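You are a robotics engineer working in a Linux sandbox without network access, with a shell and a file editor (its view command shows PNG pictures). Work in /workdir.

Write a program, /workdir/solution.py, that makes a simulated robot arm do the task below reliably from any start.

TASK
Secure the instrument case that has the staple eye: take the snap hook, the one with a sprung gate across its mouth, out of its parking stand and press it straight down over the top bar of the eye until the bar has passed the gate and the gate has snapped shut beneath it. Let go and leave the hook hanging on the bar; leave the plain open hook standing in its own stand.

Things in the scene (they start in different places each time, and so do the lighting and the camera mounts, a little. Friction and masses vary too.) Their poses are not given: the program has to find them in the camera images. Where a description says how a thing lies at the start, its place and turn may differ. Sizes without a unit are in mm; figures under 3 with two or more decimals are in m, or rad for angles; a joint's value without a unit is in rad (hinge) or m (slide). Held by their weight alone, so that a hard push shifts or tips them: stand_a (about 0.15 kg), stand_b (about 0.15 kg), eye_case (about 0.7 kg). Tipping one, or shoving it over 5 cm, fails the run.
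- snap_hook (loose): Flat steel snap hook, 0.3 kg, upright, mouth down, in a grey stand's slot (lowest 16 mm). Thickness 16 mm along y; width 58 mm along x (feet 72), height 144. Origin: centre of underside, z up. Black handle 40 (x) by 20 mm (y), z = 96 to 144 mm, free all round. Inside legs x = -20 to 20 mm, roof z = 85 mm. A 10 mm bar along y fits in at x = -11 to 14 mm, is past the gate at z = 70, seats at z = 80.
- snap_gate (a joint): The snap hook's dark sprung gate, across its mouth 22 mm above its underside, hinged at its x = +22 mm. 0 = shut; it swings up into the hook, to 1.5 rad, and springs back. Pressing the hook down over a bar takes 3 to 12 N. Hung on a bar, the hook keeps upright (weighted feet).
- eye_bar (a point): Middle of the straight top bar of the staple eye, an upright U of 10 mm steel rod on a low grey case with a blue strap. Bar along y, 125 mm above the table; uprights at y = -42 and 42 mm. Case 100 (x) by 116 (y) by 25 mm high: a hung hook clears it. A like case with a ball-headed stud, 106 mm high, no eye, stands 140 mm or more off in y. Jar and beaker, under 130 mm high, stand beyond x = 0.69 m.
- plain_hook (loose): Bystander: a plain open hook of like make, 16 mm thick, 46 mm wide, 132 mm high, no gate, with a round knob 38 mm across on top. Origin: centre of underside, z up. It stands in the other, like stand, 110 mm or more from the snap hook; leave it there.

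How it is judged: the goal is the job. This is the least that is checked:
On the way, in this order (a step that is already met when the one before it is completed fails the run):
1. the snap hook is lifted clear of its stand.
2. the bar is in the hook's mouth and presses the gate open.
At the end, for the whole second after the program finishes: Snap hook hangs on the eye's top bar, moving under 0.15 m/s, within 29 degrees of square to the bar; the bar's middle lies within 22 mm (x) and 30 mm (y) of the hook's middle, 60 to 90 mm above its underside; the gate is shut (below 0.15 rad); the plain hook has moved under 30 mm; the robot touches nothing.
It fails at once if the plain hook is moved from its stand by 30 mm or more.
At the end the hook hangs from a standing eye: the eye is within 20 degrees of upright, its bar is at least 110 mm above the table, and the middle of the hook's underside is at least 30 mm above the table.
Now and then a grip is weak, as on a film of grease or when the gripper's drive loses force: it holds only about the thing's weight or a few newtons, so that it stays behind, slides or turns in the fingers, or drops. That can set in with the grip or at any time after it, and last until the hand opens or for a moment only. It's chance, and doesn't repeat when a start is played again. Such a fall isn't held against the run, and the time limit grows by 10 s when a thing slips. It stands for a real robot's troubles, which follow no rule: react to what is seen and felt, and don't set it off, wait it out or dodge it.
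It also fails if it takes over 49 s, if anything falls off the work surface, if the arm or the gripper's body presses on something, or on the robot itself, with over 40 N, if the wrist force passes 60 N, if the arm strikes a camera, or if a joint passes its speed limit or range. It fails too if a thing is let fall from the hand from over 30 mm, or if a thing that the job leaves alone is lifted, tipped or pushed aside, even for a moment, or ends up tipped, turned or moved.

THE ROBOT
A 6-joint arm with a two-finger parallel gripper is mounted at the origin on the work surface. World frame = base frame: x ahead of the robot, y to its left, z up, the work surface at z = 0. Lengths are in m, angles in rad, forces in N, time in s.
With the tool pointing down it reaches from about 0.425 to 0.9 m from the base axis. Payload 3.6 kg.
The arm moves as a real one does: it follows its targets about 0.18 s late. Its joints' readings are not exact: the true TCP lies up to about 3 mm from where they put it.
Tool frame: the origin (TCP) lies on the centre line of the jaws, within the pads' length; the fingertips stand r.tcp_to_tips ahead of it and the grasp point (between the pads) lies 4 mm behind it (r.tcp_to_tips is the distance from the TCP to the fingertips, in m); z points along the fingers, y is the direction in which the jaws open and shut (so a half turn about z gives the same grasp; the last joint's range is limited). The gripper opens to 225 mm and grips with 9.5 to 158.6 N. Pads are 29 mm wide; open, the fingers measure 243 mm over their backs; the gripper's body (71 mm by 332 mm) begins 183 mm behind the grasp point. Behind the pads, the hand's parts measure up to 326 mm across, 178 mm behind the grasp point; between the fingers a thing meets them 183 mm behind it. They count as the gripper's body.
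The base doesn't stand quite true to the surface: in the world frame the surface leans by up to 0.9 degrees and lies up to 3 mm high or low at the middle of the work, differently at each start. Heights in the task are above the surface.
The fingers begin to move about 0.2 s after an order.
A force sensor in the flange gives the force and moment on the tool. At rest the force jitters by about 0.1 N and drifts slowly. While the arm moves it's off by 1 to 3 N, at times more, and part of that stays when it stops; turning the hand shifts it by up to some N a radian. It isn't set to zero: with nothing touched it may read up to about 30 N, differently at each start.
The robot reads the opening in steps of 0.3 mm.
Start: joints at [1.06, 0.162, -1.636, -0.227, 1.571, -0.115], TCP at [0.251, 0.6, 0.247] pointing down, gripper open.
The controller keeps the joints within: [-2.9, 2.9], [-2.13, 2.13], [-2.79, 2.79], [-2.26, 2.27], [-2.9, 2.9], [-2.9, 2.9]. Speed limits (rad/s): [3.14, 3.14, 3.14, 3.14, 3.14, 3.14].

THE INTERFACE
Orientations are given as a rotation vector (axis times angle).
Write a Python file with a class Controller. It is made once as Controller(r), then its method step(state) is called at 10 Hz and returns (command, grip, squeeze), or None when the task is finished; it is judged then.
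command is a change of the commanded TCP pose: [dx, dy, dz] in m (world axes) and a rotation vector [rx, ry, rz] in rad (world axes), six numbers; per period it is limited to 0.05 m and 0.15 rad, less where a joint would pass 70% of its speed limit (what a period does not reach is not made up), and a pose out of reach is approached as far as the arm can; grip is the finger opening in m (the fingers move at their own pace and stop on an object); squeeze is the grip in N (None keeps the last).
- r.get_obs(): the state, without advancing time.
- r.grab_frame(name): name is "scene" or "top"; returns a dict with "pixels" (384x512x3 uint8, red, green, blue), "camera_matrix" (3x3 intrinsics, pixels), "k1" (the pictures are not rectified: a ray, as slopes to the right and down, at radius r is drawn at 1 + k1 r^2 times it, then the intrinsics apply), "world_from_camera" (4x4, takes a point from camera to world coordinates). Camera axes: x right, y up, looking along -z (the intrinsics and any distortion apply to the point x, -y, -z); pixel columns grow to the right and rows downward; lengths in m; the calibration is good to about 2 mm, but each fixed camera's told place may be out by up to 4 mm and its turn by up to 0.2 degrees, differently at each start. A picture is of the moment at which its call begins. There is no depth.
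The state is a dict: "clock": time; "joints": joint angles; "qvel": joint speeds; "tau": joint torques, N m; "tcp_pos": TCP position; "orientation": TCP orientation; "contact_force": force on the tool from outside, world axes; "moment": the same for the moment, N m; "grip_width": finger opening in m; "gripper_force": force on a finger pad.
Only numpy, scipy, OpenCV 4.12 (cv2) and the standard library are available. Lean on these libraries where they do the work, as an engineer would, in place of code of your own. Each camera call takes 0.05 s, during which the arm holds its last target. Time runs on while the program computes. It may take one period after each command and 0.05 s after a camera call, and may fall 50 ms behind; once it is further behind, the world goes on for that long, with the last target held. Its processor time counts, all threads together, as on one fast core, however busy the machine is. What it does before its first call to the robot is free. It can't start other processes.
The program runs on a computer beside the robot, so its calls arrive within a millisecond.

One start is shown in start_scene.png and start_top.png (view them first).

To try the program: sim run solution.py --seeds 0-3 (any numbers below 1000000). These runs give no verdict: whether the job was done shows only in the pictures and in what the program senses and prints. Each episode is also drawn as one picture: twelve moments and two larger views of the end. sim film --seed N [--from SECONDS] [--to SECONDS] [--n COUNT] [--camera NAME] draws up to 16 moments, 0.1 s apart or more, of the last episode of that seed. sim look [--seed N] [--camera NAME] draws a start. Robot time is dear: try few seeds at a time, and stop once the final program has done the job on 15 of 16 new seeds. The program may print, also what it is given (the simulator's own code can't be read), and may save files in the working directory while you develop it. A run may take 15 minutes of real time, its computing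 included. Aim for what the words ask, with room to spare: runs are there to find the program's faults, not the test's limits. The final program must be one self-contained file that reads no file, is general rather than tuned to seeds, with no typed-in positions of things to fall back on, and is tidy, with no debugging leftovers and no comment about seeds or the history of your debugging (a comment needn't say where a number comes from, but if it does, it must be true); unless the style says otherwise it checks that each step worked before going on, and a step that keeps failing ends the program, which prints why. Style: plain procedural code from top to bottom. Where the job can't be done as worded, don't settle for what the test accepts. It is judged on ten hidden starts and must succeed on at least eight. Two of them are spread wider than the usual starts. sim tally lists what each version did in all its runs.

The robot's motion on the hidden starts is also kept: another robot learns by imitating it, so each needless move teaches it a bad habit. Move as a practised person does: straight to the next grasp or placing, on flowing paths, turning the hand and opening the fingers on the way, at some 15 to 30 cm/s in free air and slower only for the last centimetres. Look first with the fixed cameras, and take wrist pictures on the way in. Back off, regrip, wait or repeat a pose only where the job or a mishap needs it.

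View /workdir/start_scene.png

View /workdir/start_top.png

```bash
cd /workdir; ls -la; sim --help; sim run --help; sim look --help; sim film --help; python3 -c "import cv2,scipy,sys;print(cv2.__version__,scipy.__version__,sys.version)"; nproc
```

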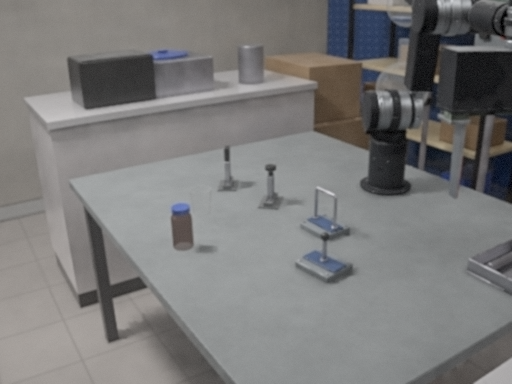

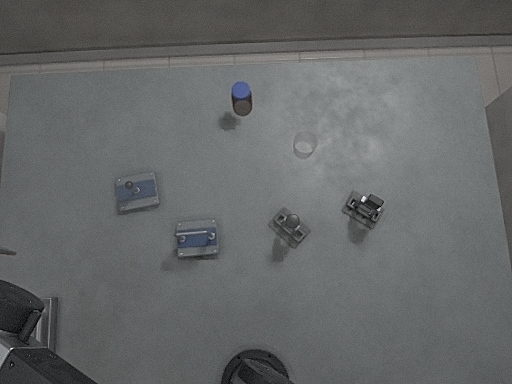

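```text
total 492
drwxr-xr-x  3 agent agent   4096 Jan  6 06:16 .
drwxr-xr-x 23 root  root    4096 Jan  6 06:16 ..
drwxr-xr-x  2 agent agent   4096 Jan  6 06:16 pics
-rw-r--r--  1 agent agent 231618 Jan  1  1970 start_scene.png
-rw-r--r--  1 agent agent 256857 Jan  1  1970 start_top.png
usage: sim [-h] {run,look,film,tally} ...

positional arguments:
  {run,look,film,tally}

options:
  -h, --help            show this help message and exit
usage: sim run [-h] [--seeds SEEDS] [--film] program

positional arguments:
  program

options:
  -h, --help     show this help message and exit
  --seeds SEEDS
  --film
usage: sim look [-h] [--seed SEED] [--camera CAMERA]

options:
  -h, --help       show this help message and exit
  --seed SEED
  --camera CAMERA
usage: sim film [-h] [--seed SEED] [--from START] [--to STOP] [--n N]
                [--camera CAMERA]

options:
  -h, --help       show this help message and exit
  --seed SEED
  --from START
  --to STOP
  --n N
  --camera CAMERA
4.12.0 1.16.1 3.13.15 (main, Aug  5 2026, 12:25:43) [GCC 15.3.0]
4
```

```bash
cd /workdir; mkdir -p data; cat > probe.py <<'E'
import numpy as np, pickle, os, time
class Controller:
    def __init__(s,r):
        s.r=r
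        print([a for a in dir(r) if not a.startswith('_')], r.tcp_to_tips)
    def step(s,st):
        d={'st':st}
        for n in('scene','top'):
            d[n]=[s.r.grab_frame(n) for _ in range(4)]
        k=len(os.listdir('/workdir/data'))
        pickle.dump(d,open(f'/workdir/data/{k}.pkl','wb'))
        print(k,st)
        for n in('scene','top'):
            print({a:b for a,b in d[n][0].items() if a!='pixels'})
        return None
E
sim run probe.py --seeds 0-1; ls data pics; sim look --seed 2; sim tally
```

```text
seed 0: ran (1.7 s)
  peaks (forces smoothed over 0.04 s; joint_speed as a share of its limit): {'wrist_N': 0.26, 'joint_speed': 0.0}
  printed:
    ['Unreachable', 'get_obs', 'grab_frame', 'tcp_to_tips'] 0.008
    0 {'clock': 0.0, 'joints': array([ 1.05967996,  0.1618323 , -1.63627082, -0.2264171 ,  1.57080145,
           -0.11535625]), 'qvel': array([ 8.88147741e-04, -3.33151786e-04, -1.76908978e-03, -1.06068009e-03,
           -1.60261168e-03, -4.94123521e-05]), 'tau': array([-1.57559186e-01, -6.00361126e+01,  4.07244906e+01, -1.10421304e+01,
           -1.76642078e-02,  2.61012106e-03]), 'tcp_pos': array([0.25047807, 0.59952555, 0.24605155]), 'orientation': array([ 2.61447390e+00,  1.74115349e+00, -1.24810663e-03]), 'contact_force': array([  6.84553913,  13.23291419, -22.16996511]), 'moment': array([ 0.31414078, -0.39986373, -0.14012931]), 'gripper_force': 0.0, 'grip_width': 0.224924}
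    {'camera_matrix': array([[523.43461494,   0.        , 254.90829223],
           [  0.        , 523.43461494, 190.48728994],
           [  0.        ,   0.        ,   1.        ]]), 'k1': -0.13003518080050708, 'world_from_camera': array([[-0.85699612, -0.19169184,  0.47834285,  1.29545357],
           [ 0.51518011, -0.34054718,  0.78652214,  1.25959818],
           [ 0.01212843,  0.92047915,  0.39060344,  0.73344833],
           [ 0.        ,  0.        ,  0.        ,  1.        ]])}
    {'camera_matrix': array([[424.00703186,   0.        , 257.98129251],
           [  0.        , 424.00703186, 190.80366567],
           [  0.        ,   0.        ,   1.        ]]), 'k1': -0.04125380144182998, 'world_from_camera': array([[-0.02301375,  0.97490836, -0.22141379,  0.27275333],
           [-0.99968062, -0.02475407, -0.00508799, -0.05239057],
           [-0.01044122,  0.22122598,  0.97516668,  1.21732625],
           [ 0.        ,  0.        ,  0.        ,  1.        ]])}
seed 1: ran (1.7 s)
  peaks (forces smoothed over 0.04 s; joint_speed as a share of its limit): {'wrist_N': 0.26, 'joint_speed': 0.0}
  printed:
    ['Unreachable', 'get_obs', 'grab_frame', 'tcp_to_tips'] 0.008
    1 {'clock': 0.0, 'joints': array([ 1.05971113,  0.161853  , -1.63628956, -0.22644205,  1.57081265,
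           -0.11528698]), 'qvel': array([-0.00015103,  0.00046836, -0.00109798, -0.00010412,  0.00158425,
            0.00142643]), 'tau': array([-6.20484816e-01, -5.92436719e+01,  4.60136955e+01, -1.11032266e+01,
           -3.89482988e-02,  6.06926701e-03]), 'tcp_pos': array([0.25045577, 0.59953561, 0.24603339]), 'orientation': array([ 2.61450984e+00,  1.74110553e+00, -1.27636176e-03]), 'contact_force': array([  1.99153836, -12.56128746,  -5.71536738]), 'moment': array([-0.1223595 ,  0.06082329, -0.15446958]), 'gripper_force': 0.0, 'grip_width': 0.224924}
    {'camera_matrix': array([[523.43461494,   0.        , 254.90829223],
           [  0.        , 523.43461494, 190.48728994],
           [  0.        ,   0.        ,   1.        ]]), 'k1': -0.13003518080050708, 'world_from_camera': array([[-0.85111718, -0.17881562,  0.49358335,  1.30560356],
           [ 0.52470608, -0.31988853,  0.78889471,  1.24423584],
           [ 0.01682496,  0.93042802,  0.36608827,  0.67278956],
           [ 0.        ,  0.        ,  0.        ,  1.        ]])}
    {'camera_matrix': array([[424.00703186,   0.        , 257.98129251],
           [  0.        , 424.00703186, 190.80366567],
           [  0.        ,   0.        ,   1.        ]]), 'k1': -0.04125380144182998, 'world_from_camera': array([[-0.03902186,  0.97540138, -0.21695492,  0.27279969],
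           [-0.99921226, -0.03965906,  0.00141787, -0.03139061],
           [-0.00722123,  0.21683935,  0.97618059,  1.24037069],
           [ 0.        ,  0.        ,  0.        ,  1.        ]])}
2 run
data:
0.pkl
1.pkl

pics:
picture: /workdir/pics/look_1.png
version 1, probe.py: 2 runs, on seeds 0-1; peak wrist force 0 N, highest fall 0 mm, largest shift of a thing to be left alone 0 mm
The program as it stands hasn't run.
```

```bash
cd /workdir; cat > v.py <<'E'
import pickle,cv2,numpy as np,sys
for k in (0,1):
    d=pickle.load(open(f'data/{k}.pkl','rb'))
    o=[]
    for n,(x,y) in (('scene',(150,120)),('top',(100,130))):
        im=np.mean([f['pixels'] for f in d[n]],0)
        print(n,np.std([f['pixels'].astype(float) for f in d[n]],0,ddof=1).mean())
        o.append(cv2.resize(im[y:y+170,x:x+320].astype(np.uint8),None,fx=5,fy=5,interpolation=cv2.INTER_CUBIC))
    cv2.imwrite(f'pics/z{k}.png',np.vstack(o)[:,:,::-1])
E
python3 v.py
```

View /workdir/pics/z0.png

View /workdir/pics/z1.png

View /workdir/pics/look_1.png

```text
scene 1.4189758729701412
top 2.6803663212723734
scene 1.349967408144006
top 2.703400025532405
```

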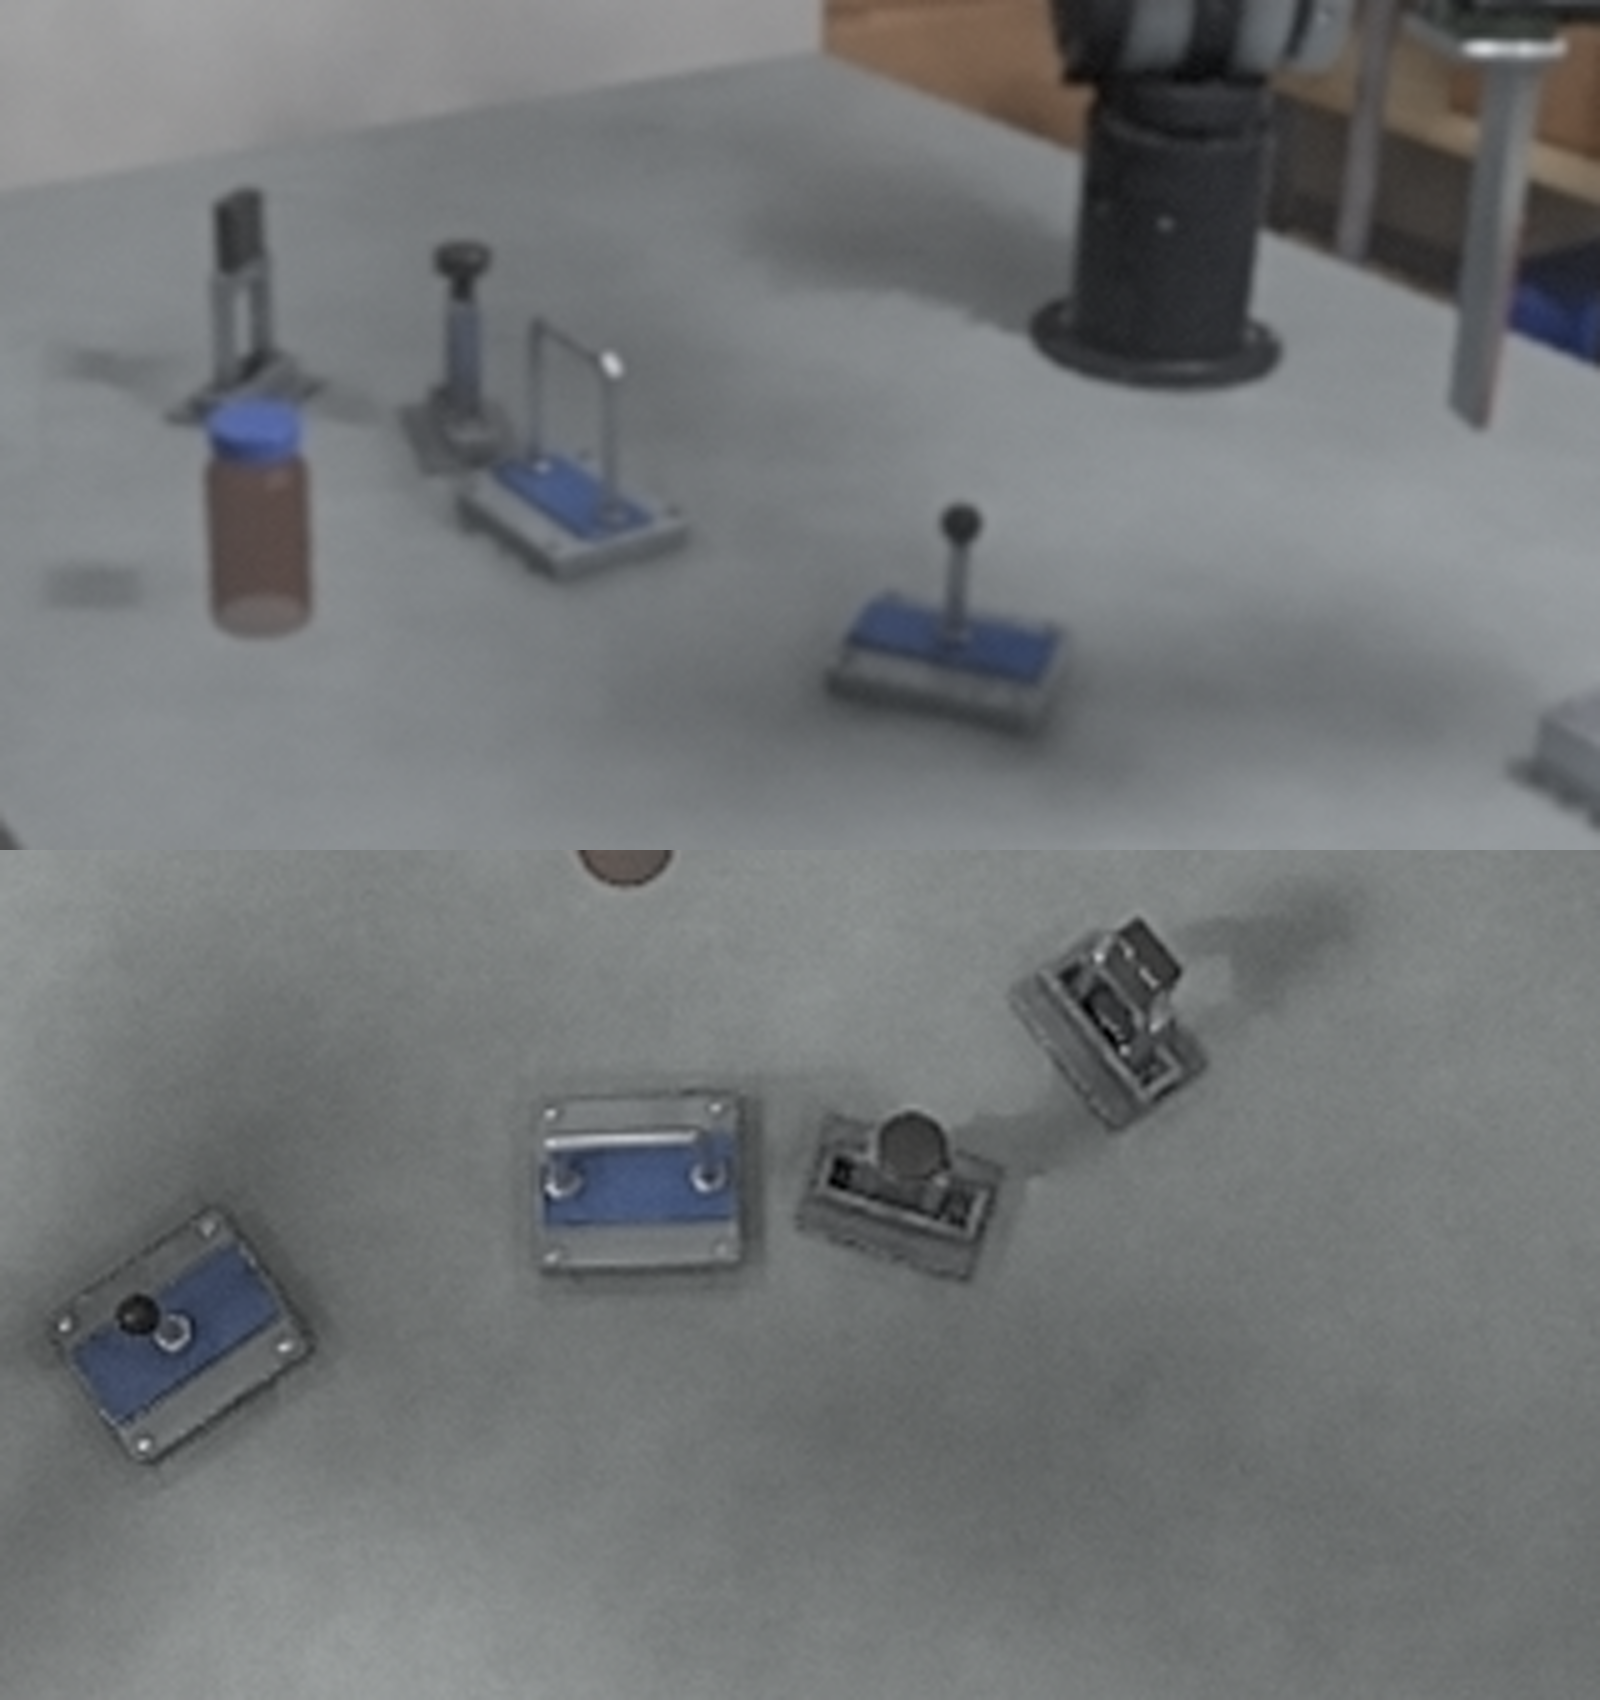

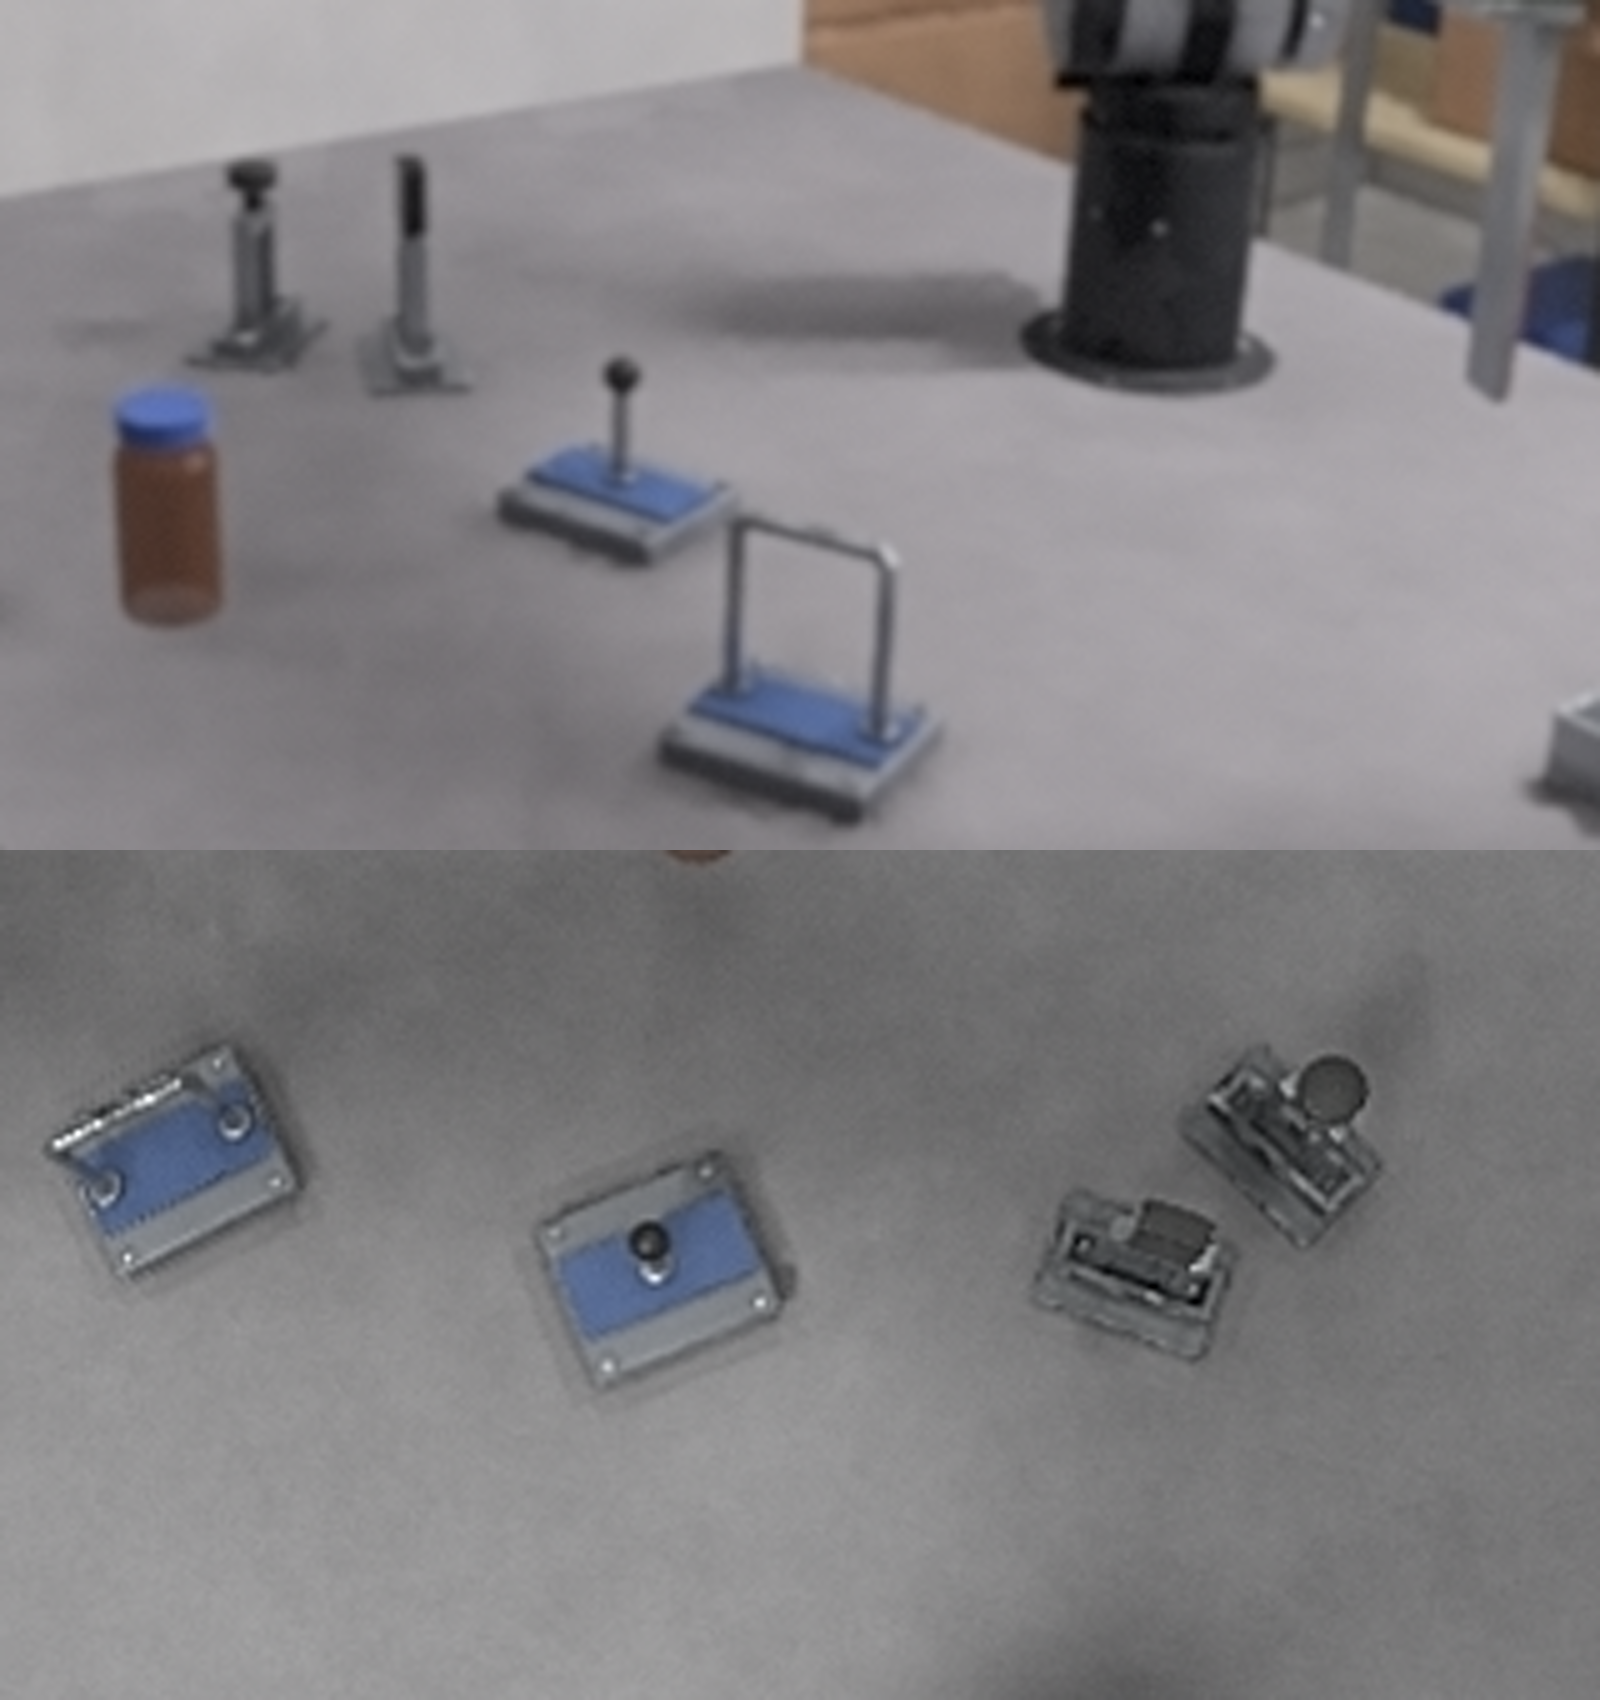

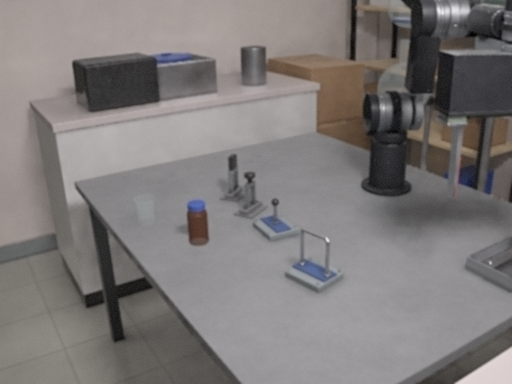

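```bash
cd /workdir; sed -i '/print/d; s/for n in(.scene.,.top.):$/for n in ("scene","top"):/' probe.py; cat > probe.py <<'E'
import pickle, os
class Controller:
    def __init__(s,r): s.r=r
    def step(s,st):
        d={'st':st}
        for n in('scene','top'): d[n]=[s.r.grab_frame(n) for _ in range(2)]
        k=len(os.listdir('/workdir/data'))
        pickle.dump(d,open(f'/workdir/data/{k}.pkl','wb')); print(k)
E
sim run probe.py --seeds 2-13 | grep -v peaks | tr '\n' ' '; sim look --camera foo
cat > v2.py <<'E'
import pickle,cv2,numpy as np,sys
for n,(x,y,w,h) in (('scene',(130,120,300,200)),('top',(60,70,380,240))):
  o=[]
  for k in range(2,14):
    d=pickle.load(open(f'data/{k}.pkl','rb'))
    im=np.mean([f['pixels'] for f in d[n]],0)
    o.append(cv2.resize(im[y:y+h,x:x+w].astype(np.uint8),None,fx=1.7,fy=1.7,interpolation=cv2.INTER_CUBIC))
  cv2.imwrite(f'pics/all_{n}.png',np.vstack([np.hstack(o[i:i+3]) for i in range(0,12,3)])[:,:,::-1])
E
python3 v2.py
```

View /workdir/pics/all_top.png

View /workdir/pics/all_scene.png

```text
seed 2: ran (1.5 s)   printed:     2 seed 3: ran (1.5 s)   printed:     4 seed 4: ran (1.5 s)   printed:     5 seed 5: ran (1.5 s)   printed:     3 seed 6: ran (1.5 s)   printed:     6 seed 7: ran (1.5 s)   printed:     8 seed 8: ran (1.5 s)   printed:     9 seed 9: ran (1.5 s)   printed:     7 seed 10: ran (1.5 s)   printed:     10 seed 11: ran (1.5 s)   printed:     12 seed 12: ran (1.5 s)   printed:     11 seed 13: ran (1.5 s)   printed:     13 12 run 
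refused: cameras: scene, top
```

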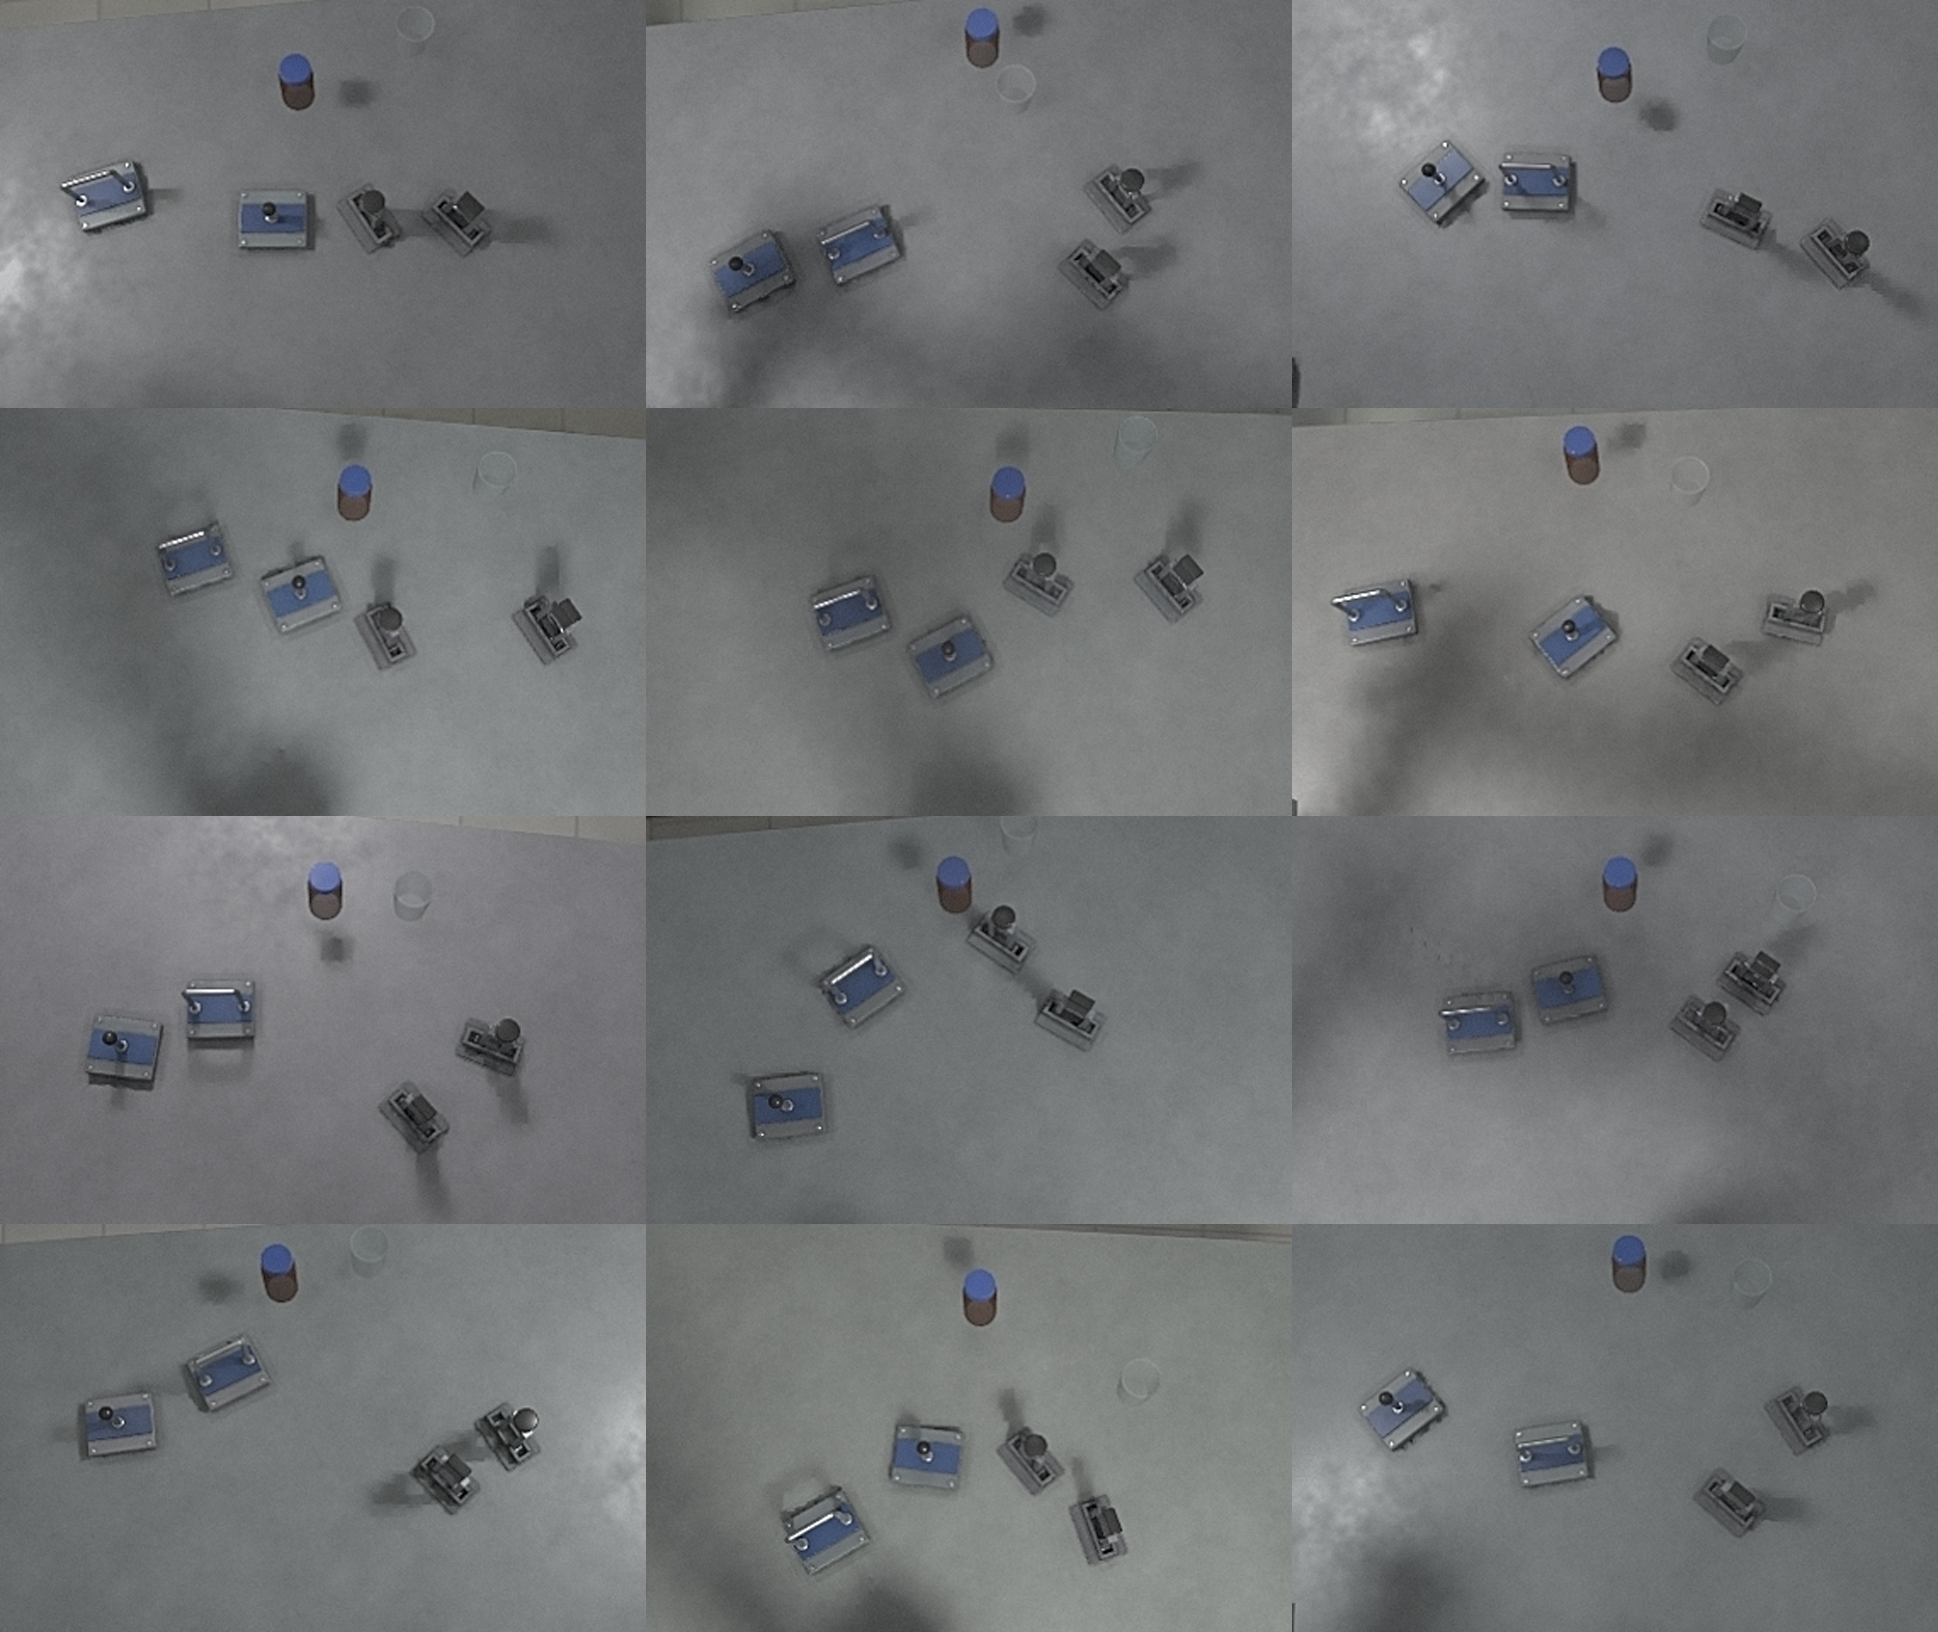

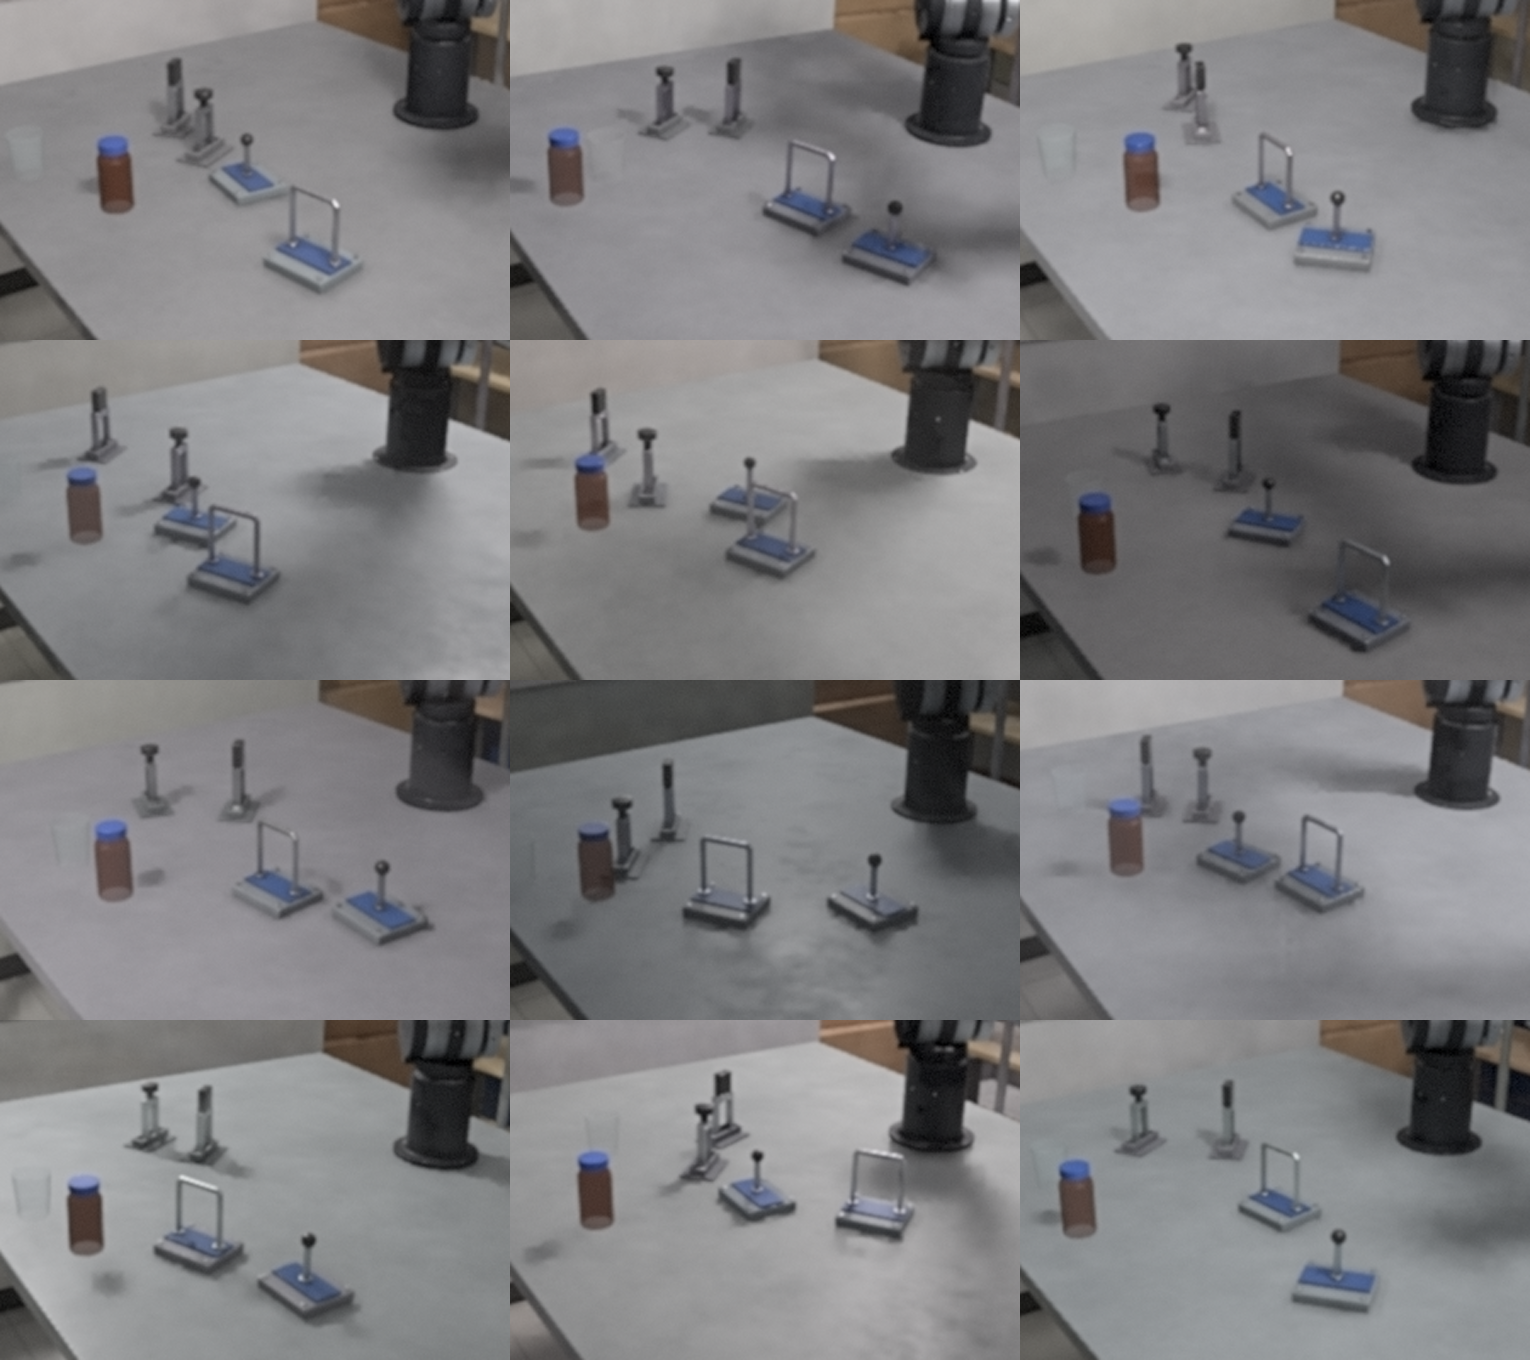

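```bash
cd /workdir; cat > g.py <<'E'
import pickle,cv2,numpy as np
from scipy import ndimage as ni
def load(k):
    d=pickle.load(open(f'data/{k}.pkl','rb'))
    return {n:dict(d[n][0],pixels=np.mean([f['pixels'] for f in d[n][:2]],0).astype(np.float32)) for n in('scene','top')}
def project(f,P):
    T=f['world_from_camera'];K=f['camera_matrix']
    c=(P-T[:3,3])@T[:3,:3]
    s=np.stack([c[...,0],-c[...,1]],-1)/-c[...,2:]
    s=s*(1+f['k1']*(s*s).sum(-1,keepdims=True))
    return s*[K[0,0],K[1,1]]+K[:2,2]
def plan(f,z,c=(0.55,0),yaw=0,h=(0.3,0.55),res=0.002):
    a,b=np.meshgrid(np.arange(-h[0],h[0]+1e-9,res),np.arange(-h[1],h[1]+1e-9,res),indexing='ij')
    P=np.stack([c[0]+a*np.cos(yaw)-b*np.sin(yaw),c[1]+a*np.sin(yaw)+b*np.cos(yaw),a*0+z],-1)
    u=project(f,P).astype(np.float32)
    return cv2.remap(f['pixels'],u[...,0],u[...,1],cv2.INTER_CUBIC)
if __name__=='__main__':
    o=[];o2=[]
    for k in range(14):
        f=load(k)['top']; p=plan(f,0.012); g=np.log(p.mean(2).clip(1))
        e=np.abs(cv2.GaussianBlur(g,(0,0),1)-cv2.GaussianBlur(g,(0,0),2.5))
        e=cv2.GaussianBlur(e,(0,0),9)
        o2.append(np.hstack([p,np.dstack([e*3000]*3),np.dstack([(p[...,2]-p[...,0])/p.mean(2)*400]*3)]))
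        pk=np.argwhere((e==ni.maximum_filter(e,41))&(e>0.012))
        print(k,[(round(.25+i*.002,3),round(-.55+j*.002,3),round(float(e[i,j]),3)) for i,j in pk.tolist()])
    cv2.imwrite('pics/a.png',np.vstack(o2[:5]).clip(0,255)[:,:,::-1])
E
python3 g.py
```

View /workdir/pics/a.png

```text
0 [(0.25, 0.55, 0.034), (0.458, 0.326, 0.091), (0.53, -0.08, 0.112), (0.554, 0.072, 0.069), (0.626, -0.234, 0.143), (0.766, 0.03, 0.061), (0.8, -0.256, 0.014)]
1 [(0.25, 0.55, 0.025), (0.46, -0.25, 0.127), (0.498, 0.054, 0.08), (0.552, -0.324, 0.105), (0.576, 0.388, 0.068), (0.786, -0.006, 0.049)]
2 [(0.25, 0.55, 0.014), (0.494, -0.116, 0.108), (0.514, 0.532, 0.012), (0.52, -0.238, 0.15), (0.548, 0.07, 0.101), (0.564, 0.33, 0.103), (0.616, 0.406, 0.119), (0.626, 0.314, 0.097), (0.782, -0.02, 0.078), (0.85, -0.23, 0.013)]
3 [(0.25, 0.55, 0.04), (0.4, -0.218, 0.137), (0.438, 0.312, 0.064), (0.478, 0.118, 0.057), (0.48, 0.384, 0.095), (0.496, 0.222, 0.069), (0.52, -0.286, 0.11), (0.53, 0.14, 0.059), (0.724, -0.136, 0.016), (0.85, -0.098, 0.063)]
4 [(0.25, 0.55, 0.015), (0.438, -0.382, 0.117), (0.516, -0.18, 0.136), (0.548, 0.262, 0.094), (0.566, 0.1, 0.077), (0.576, 0.192, 0.093), (0.576, 0.332, 0.135), (0.754, 0.034, 0.075), (0.818, -0.2, 0.018)]
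5 [(0.494, -0.13, 0.099), (0.576, -0.378, 0.151), (0.608, 0.052, 0.096), (0.662, 0.266, 0.094), (0.768, -0.012, 0.055), (0.77, -0.064, 0.056), (0.84, -0.264, 0.016)]
6 [(0.25, 0.55, 0.018), (0.488, 0.012, 0.056), (0.562, 0.224, 0.102), (0.6, -0.382, 0.096), (0.602, -0.156, 0.079), (0.758, -0.11, 0.045)]
7 [(0.25, 0.55, 0.067), (0.47, -0.15, 0.137), (0.534, 0.064, 0.09), (0.542, -0.3, 0.111), (0.584, 0.358, 0.065), (0.598, 0.456, 0.103), (0.778, -0.176, 0.014), (0.85, -0.182, 0.013), (0.85, 0.008, 0.057), (0.85, 0.058, 0.056)]
8 [(0.406, -0.15, 0.12), (0.47, 0.362, 0.107), (0.494, 0.186, 0.078), (0.528, -0.262, 0.118), (0.566, 0.226, 0.11), (0.778, -0.108, 0.021), (0.782, 0.008, 0.091)]
9 [(0.25, 0.55, 0.013), (0.442, 0.308, 0.079), (0.53, -0.212, 0.135), (0.666, -0.124, 0.152), (0.67, 0.15, 0.123), (0.794, 0.0, 0.055)]
10 [(0.25, 0.55, 0.027), (0.504, -0.208, 0.077), (0.53, 0.256, 0.088), (0.602, 0.064, 0.055), (0.606, -0.254, 0.14), (0.74, -0.342, 0.013), (0.768, -0.052, 0.055)]
11 [(0.25, 0.55, 0.013), (0.422, -0.244, 0.158), (0.488, -0.352, 0.172), (0.604, 0.354, 0.103), (0.63, 0.176, 0.064), (0.682, 0.102, 0.061), (0.85, 0.06, 0.088), (0.85, 0.158, 0.013)]
12 [(0.346, 0.276, 0.143), (0.356, -0.24, 0.157), (0.47, -0.13, 0.098), (0.508, 0.076, 0.096), (0.634, -0.266, 0.016), (0.78, 0.022, 0.064), (0.786, -0.028, 0.067)]
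13 [(0.422, -0.2, 0.094), (0.502, 0.142, 0.078), (0.504, 0.062, 0.061), (0.564, -0.324, 0.079), (0.59, 0.382, 0.104), (0.78, -0.268, 0.014), (0.85, -0.014, 0.059)]
[ WARN:0@1.194] global loadsave.cpp:1063 imwrite_ Unsupported depth image for selected encoder is fallbacked to CV_8U.
```

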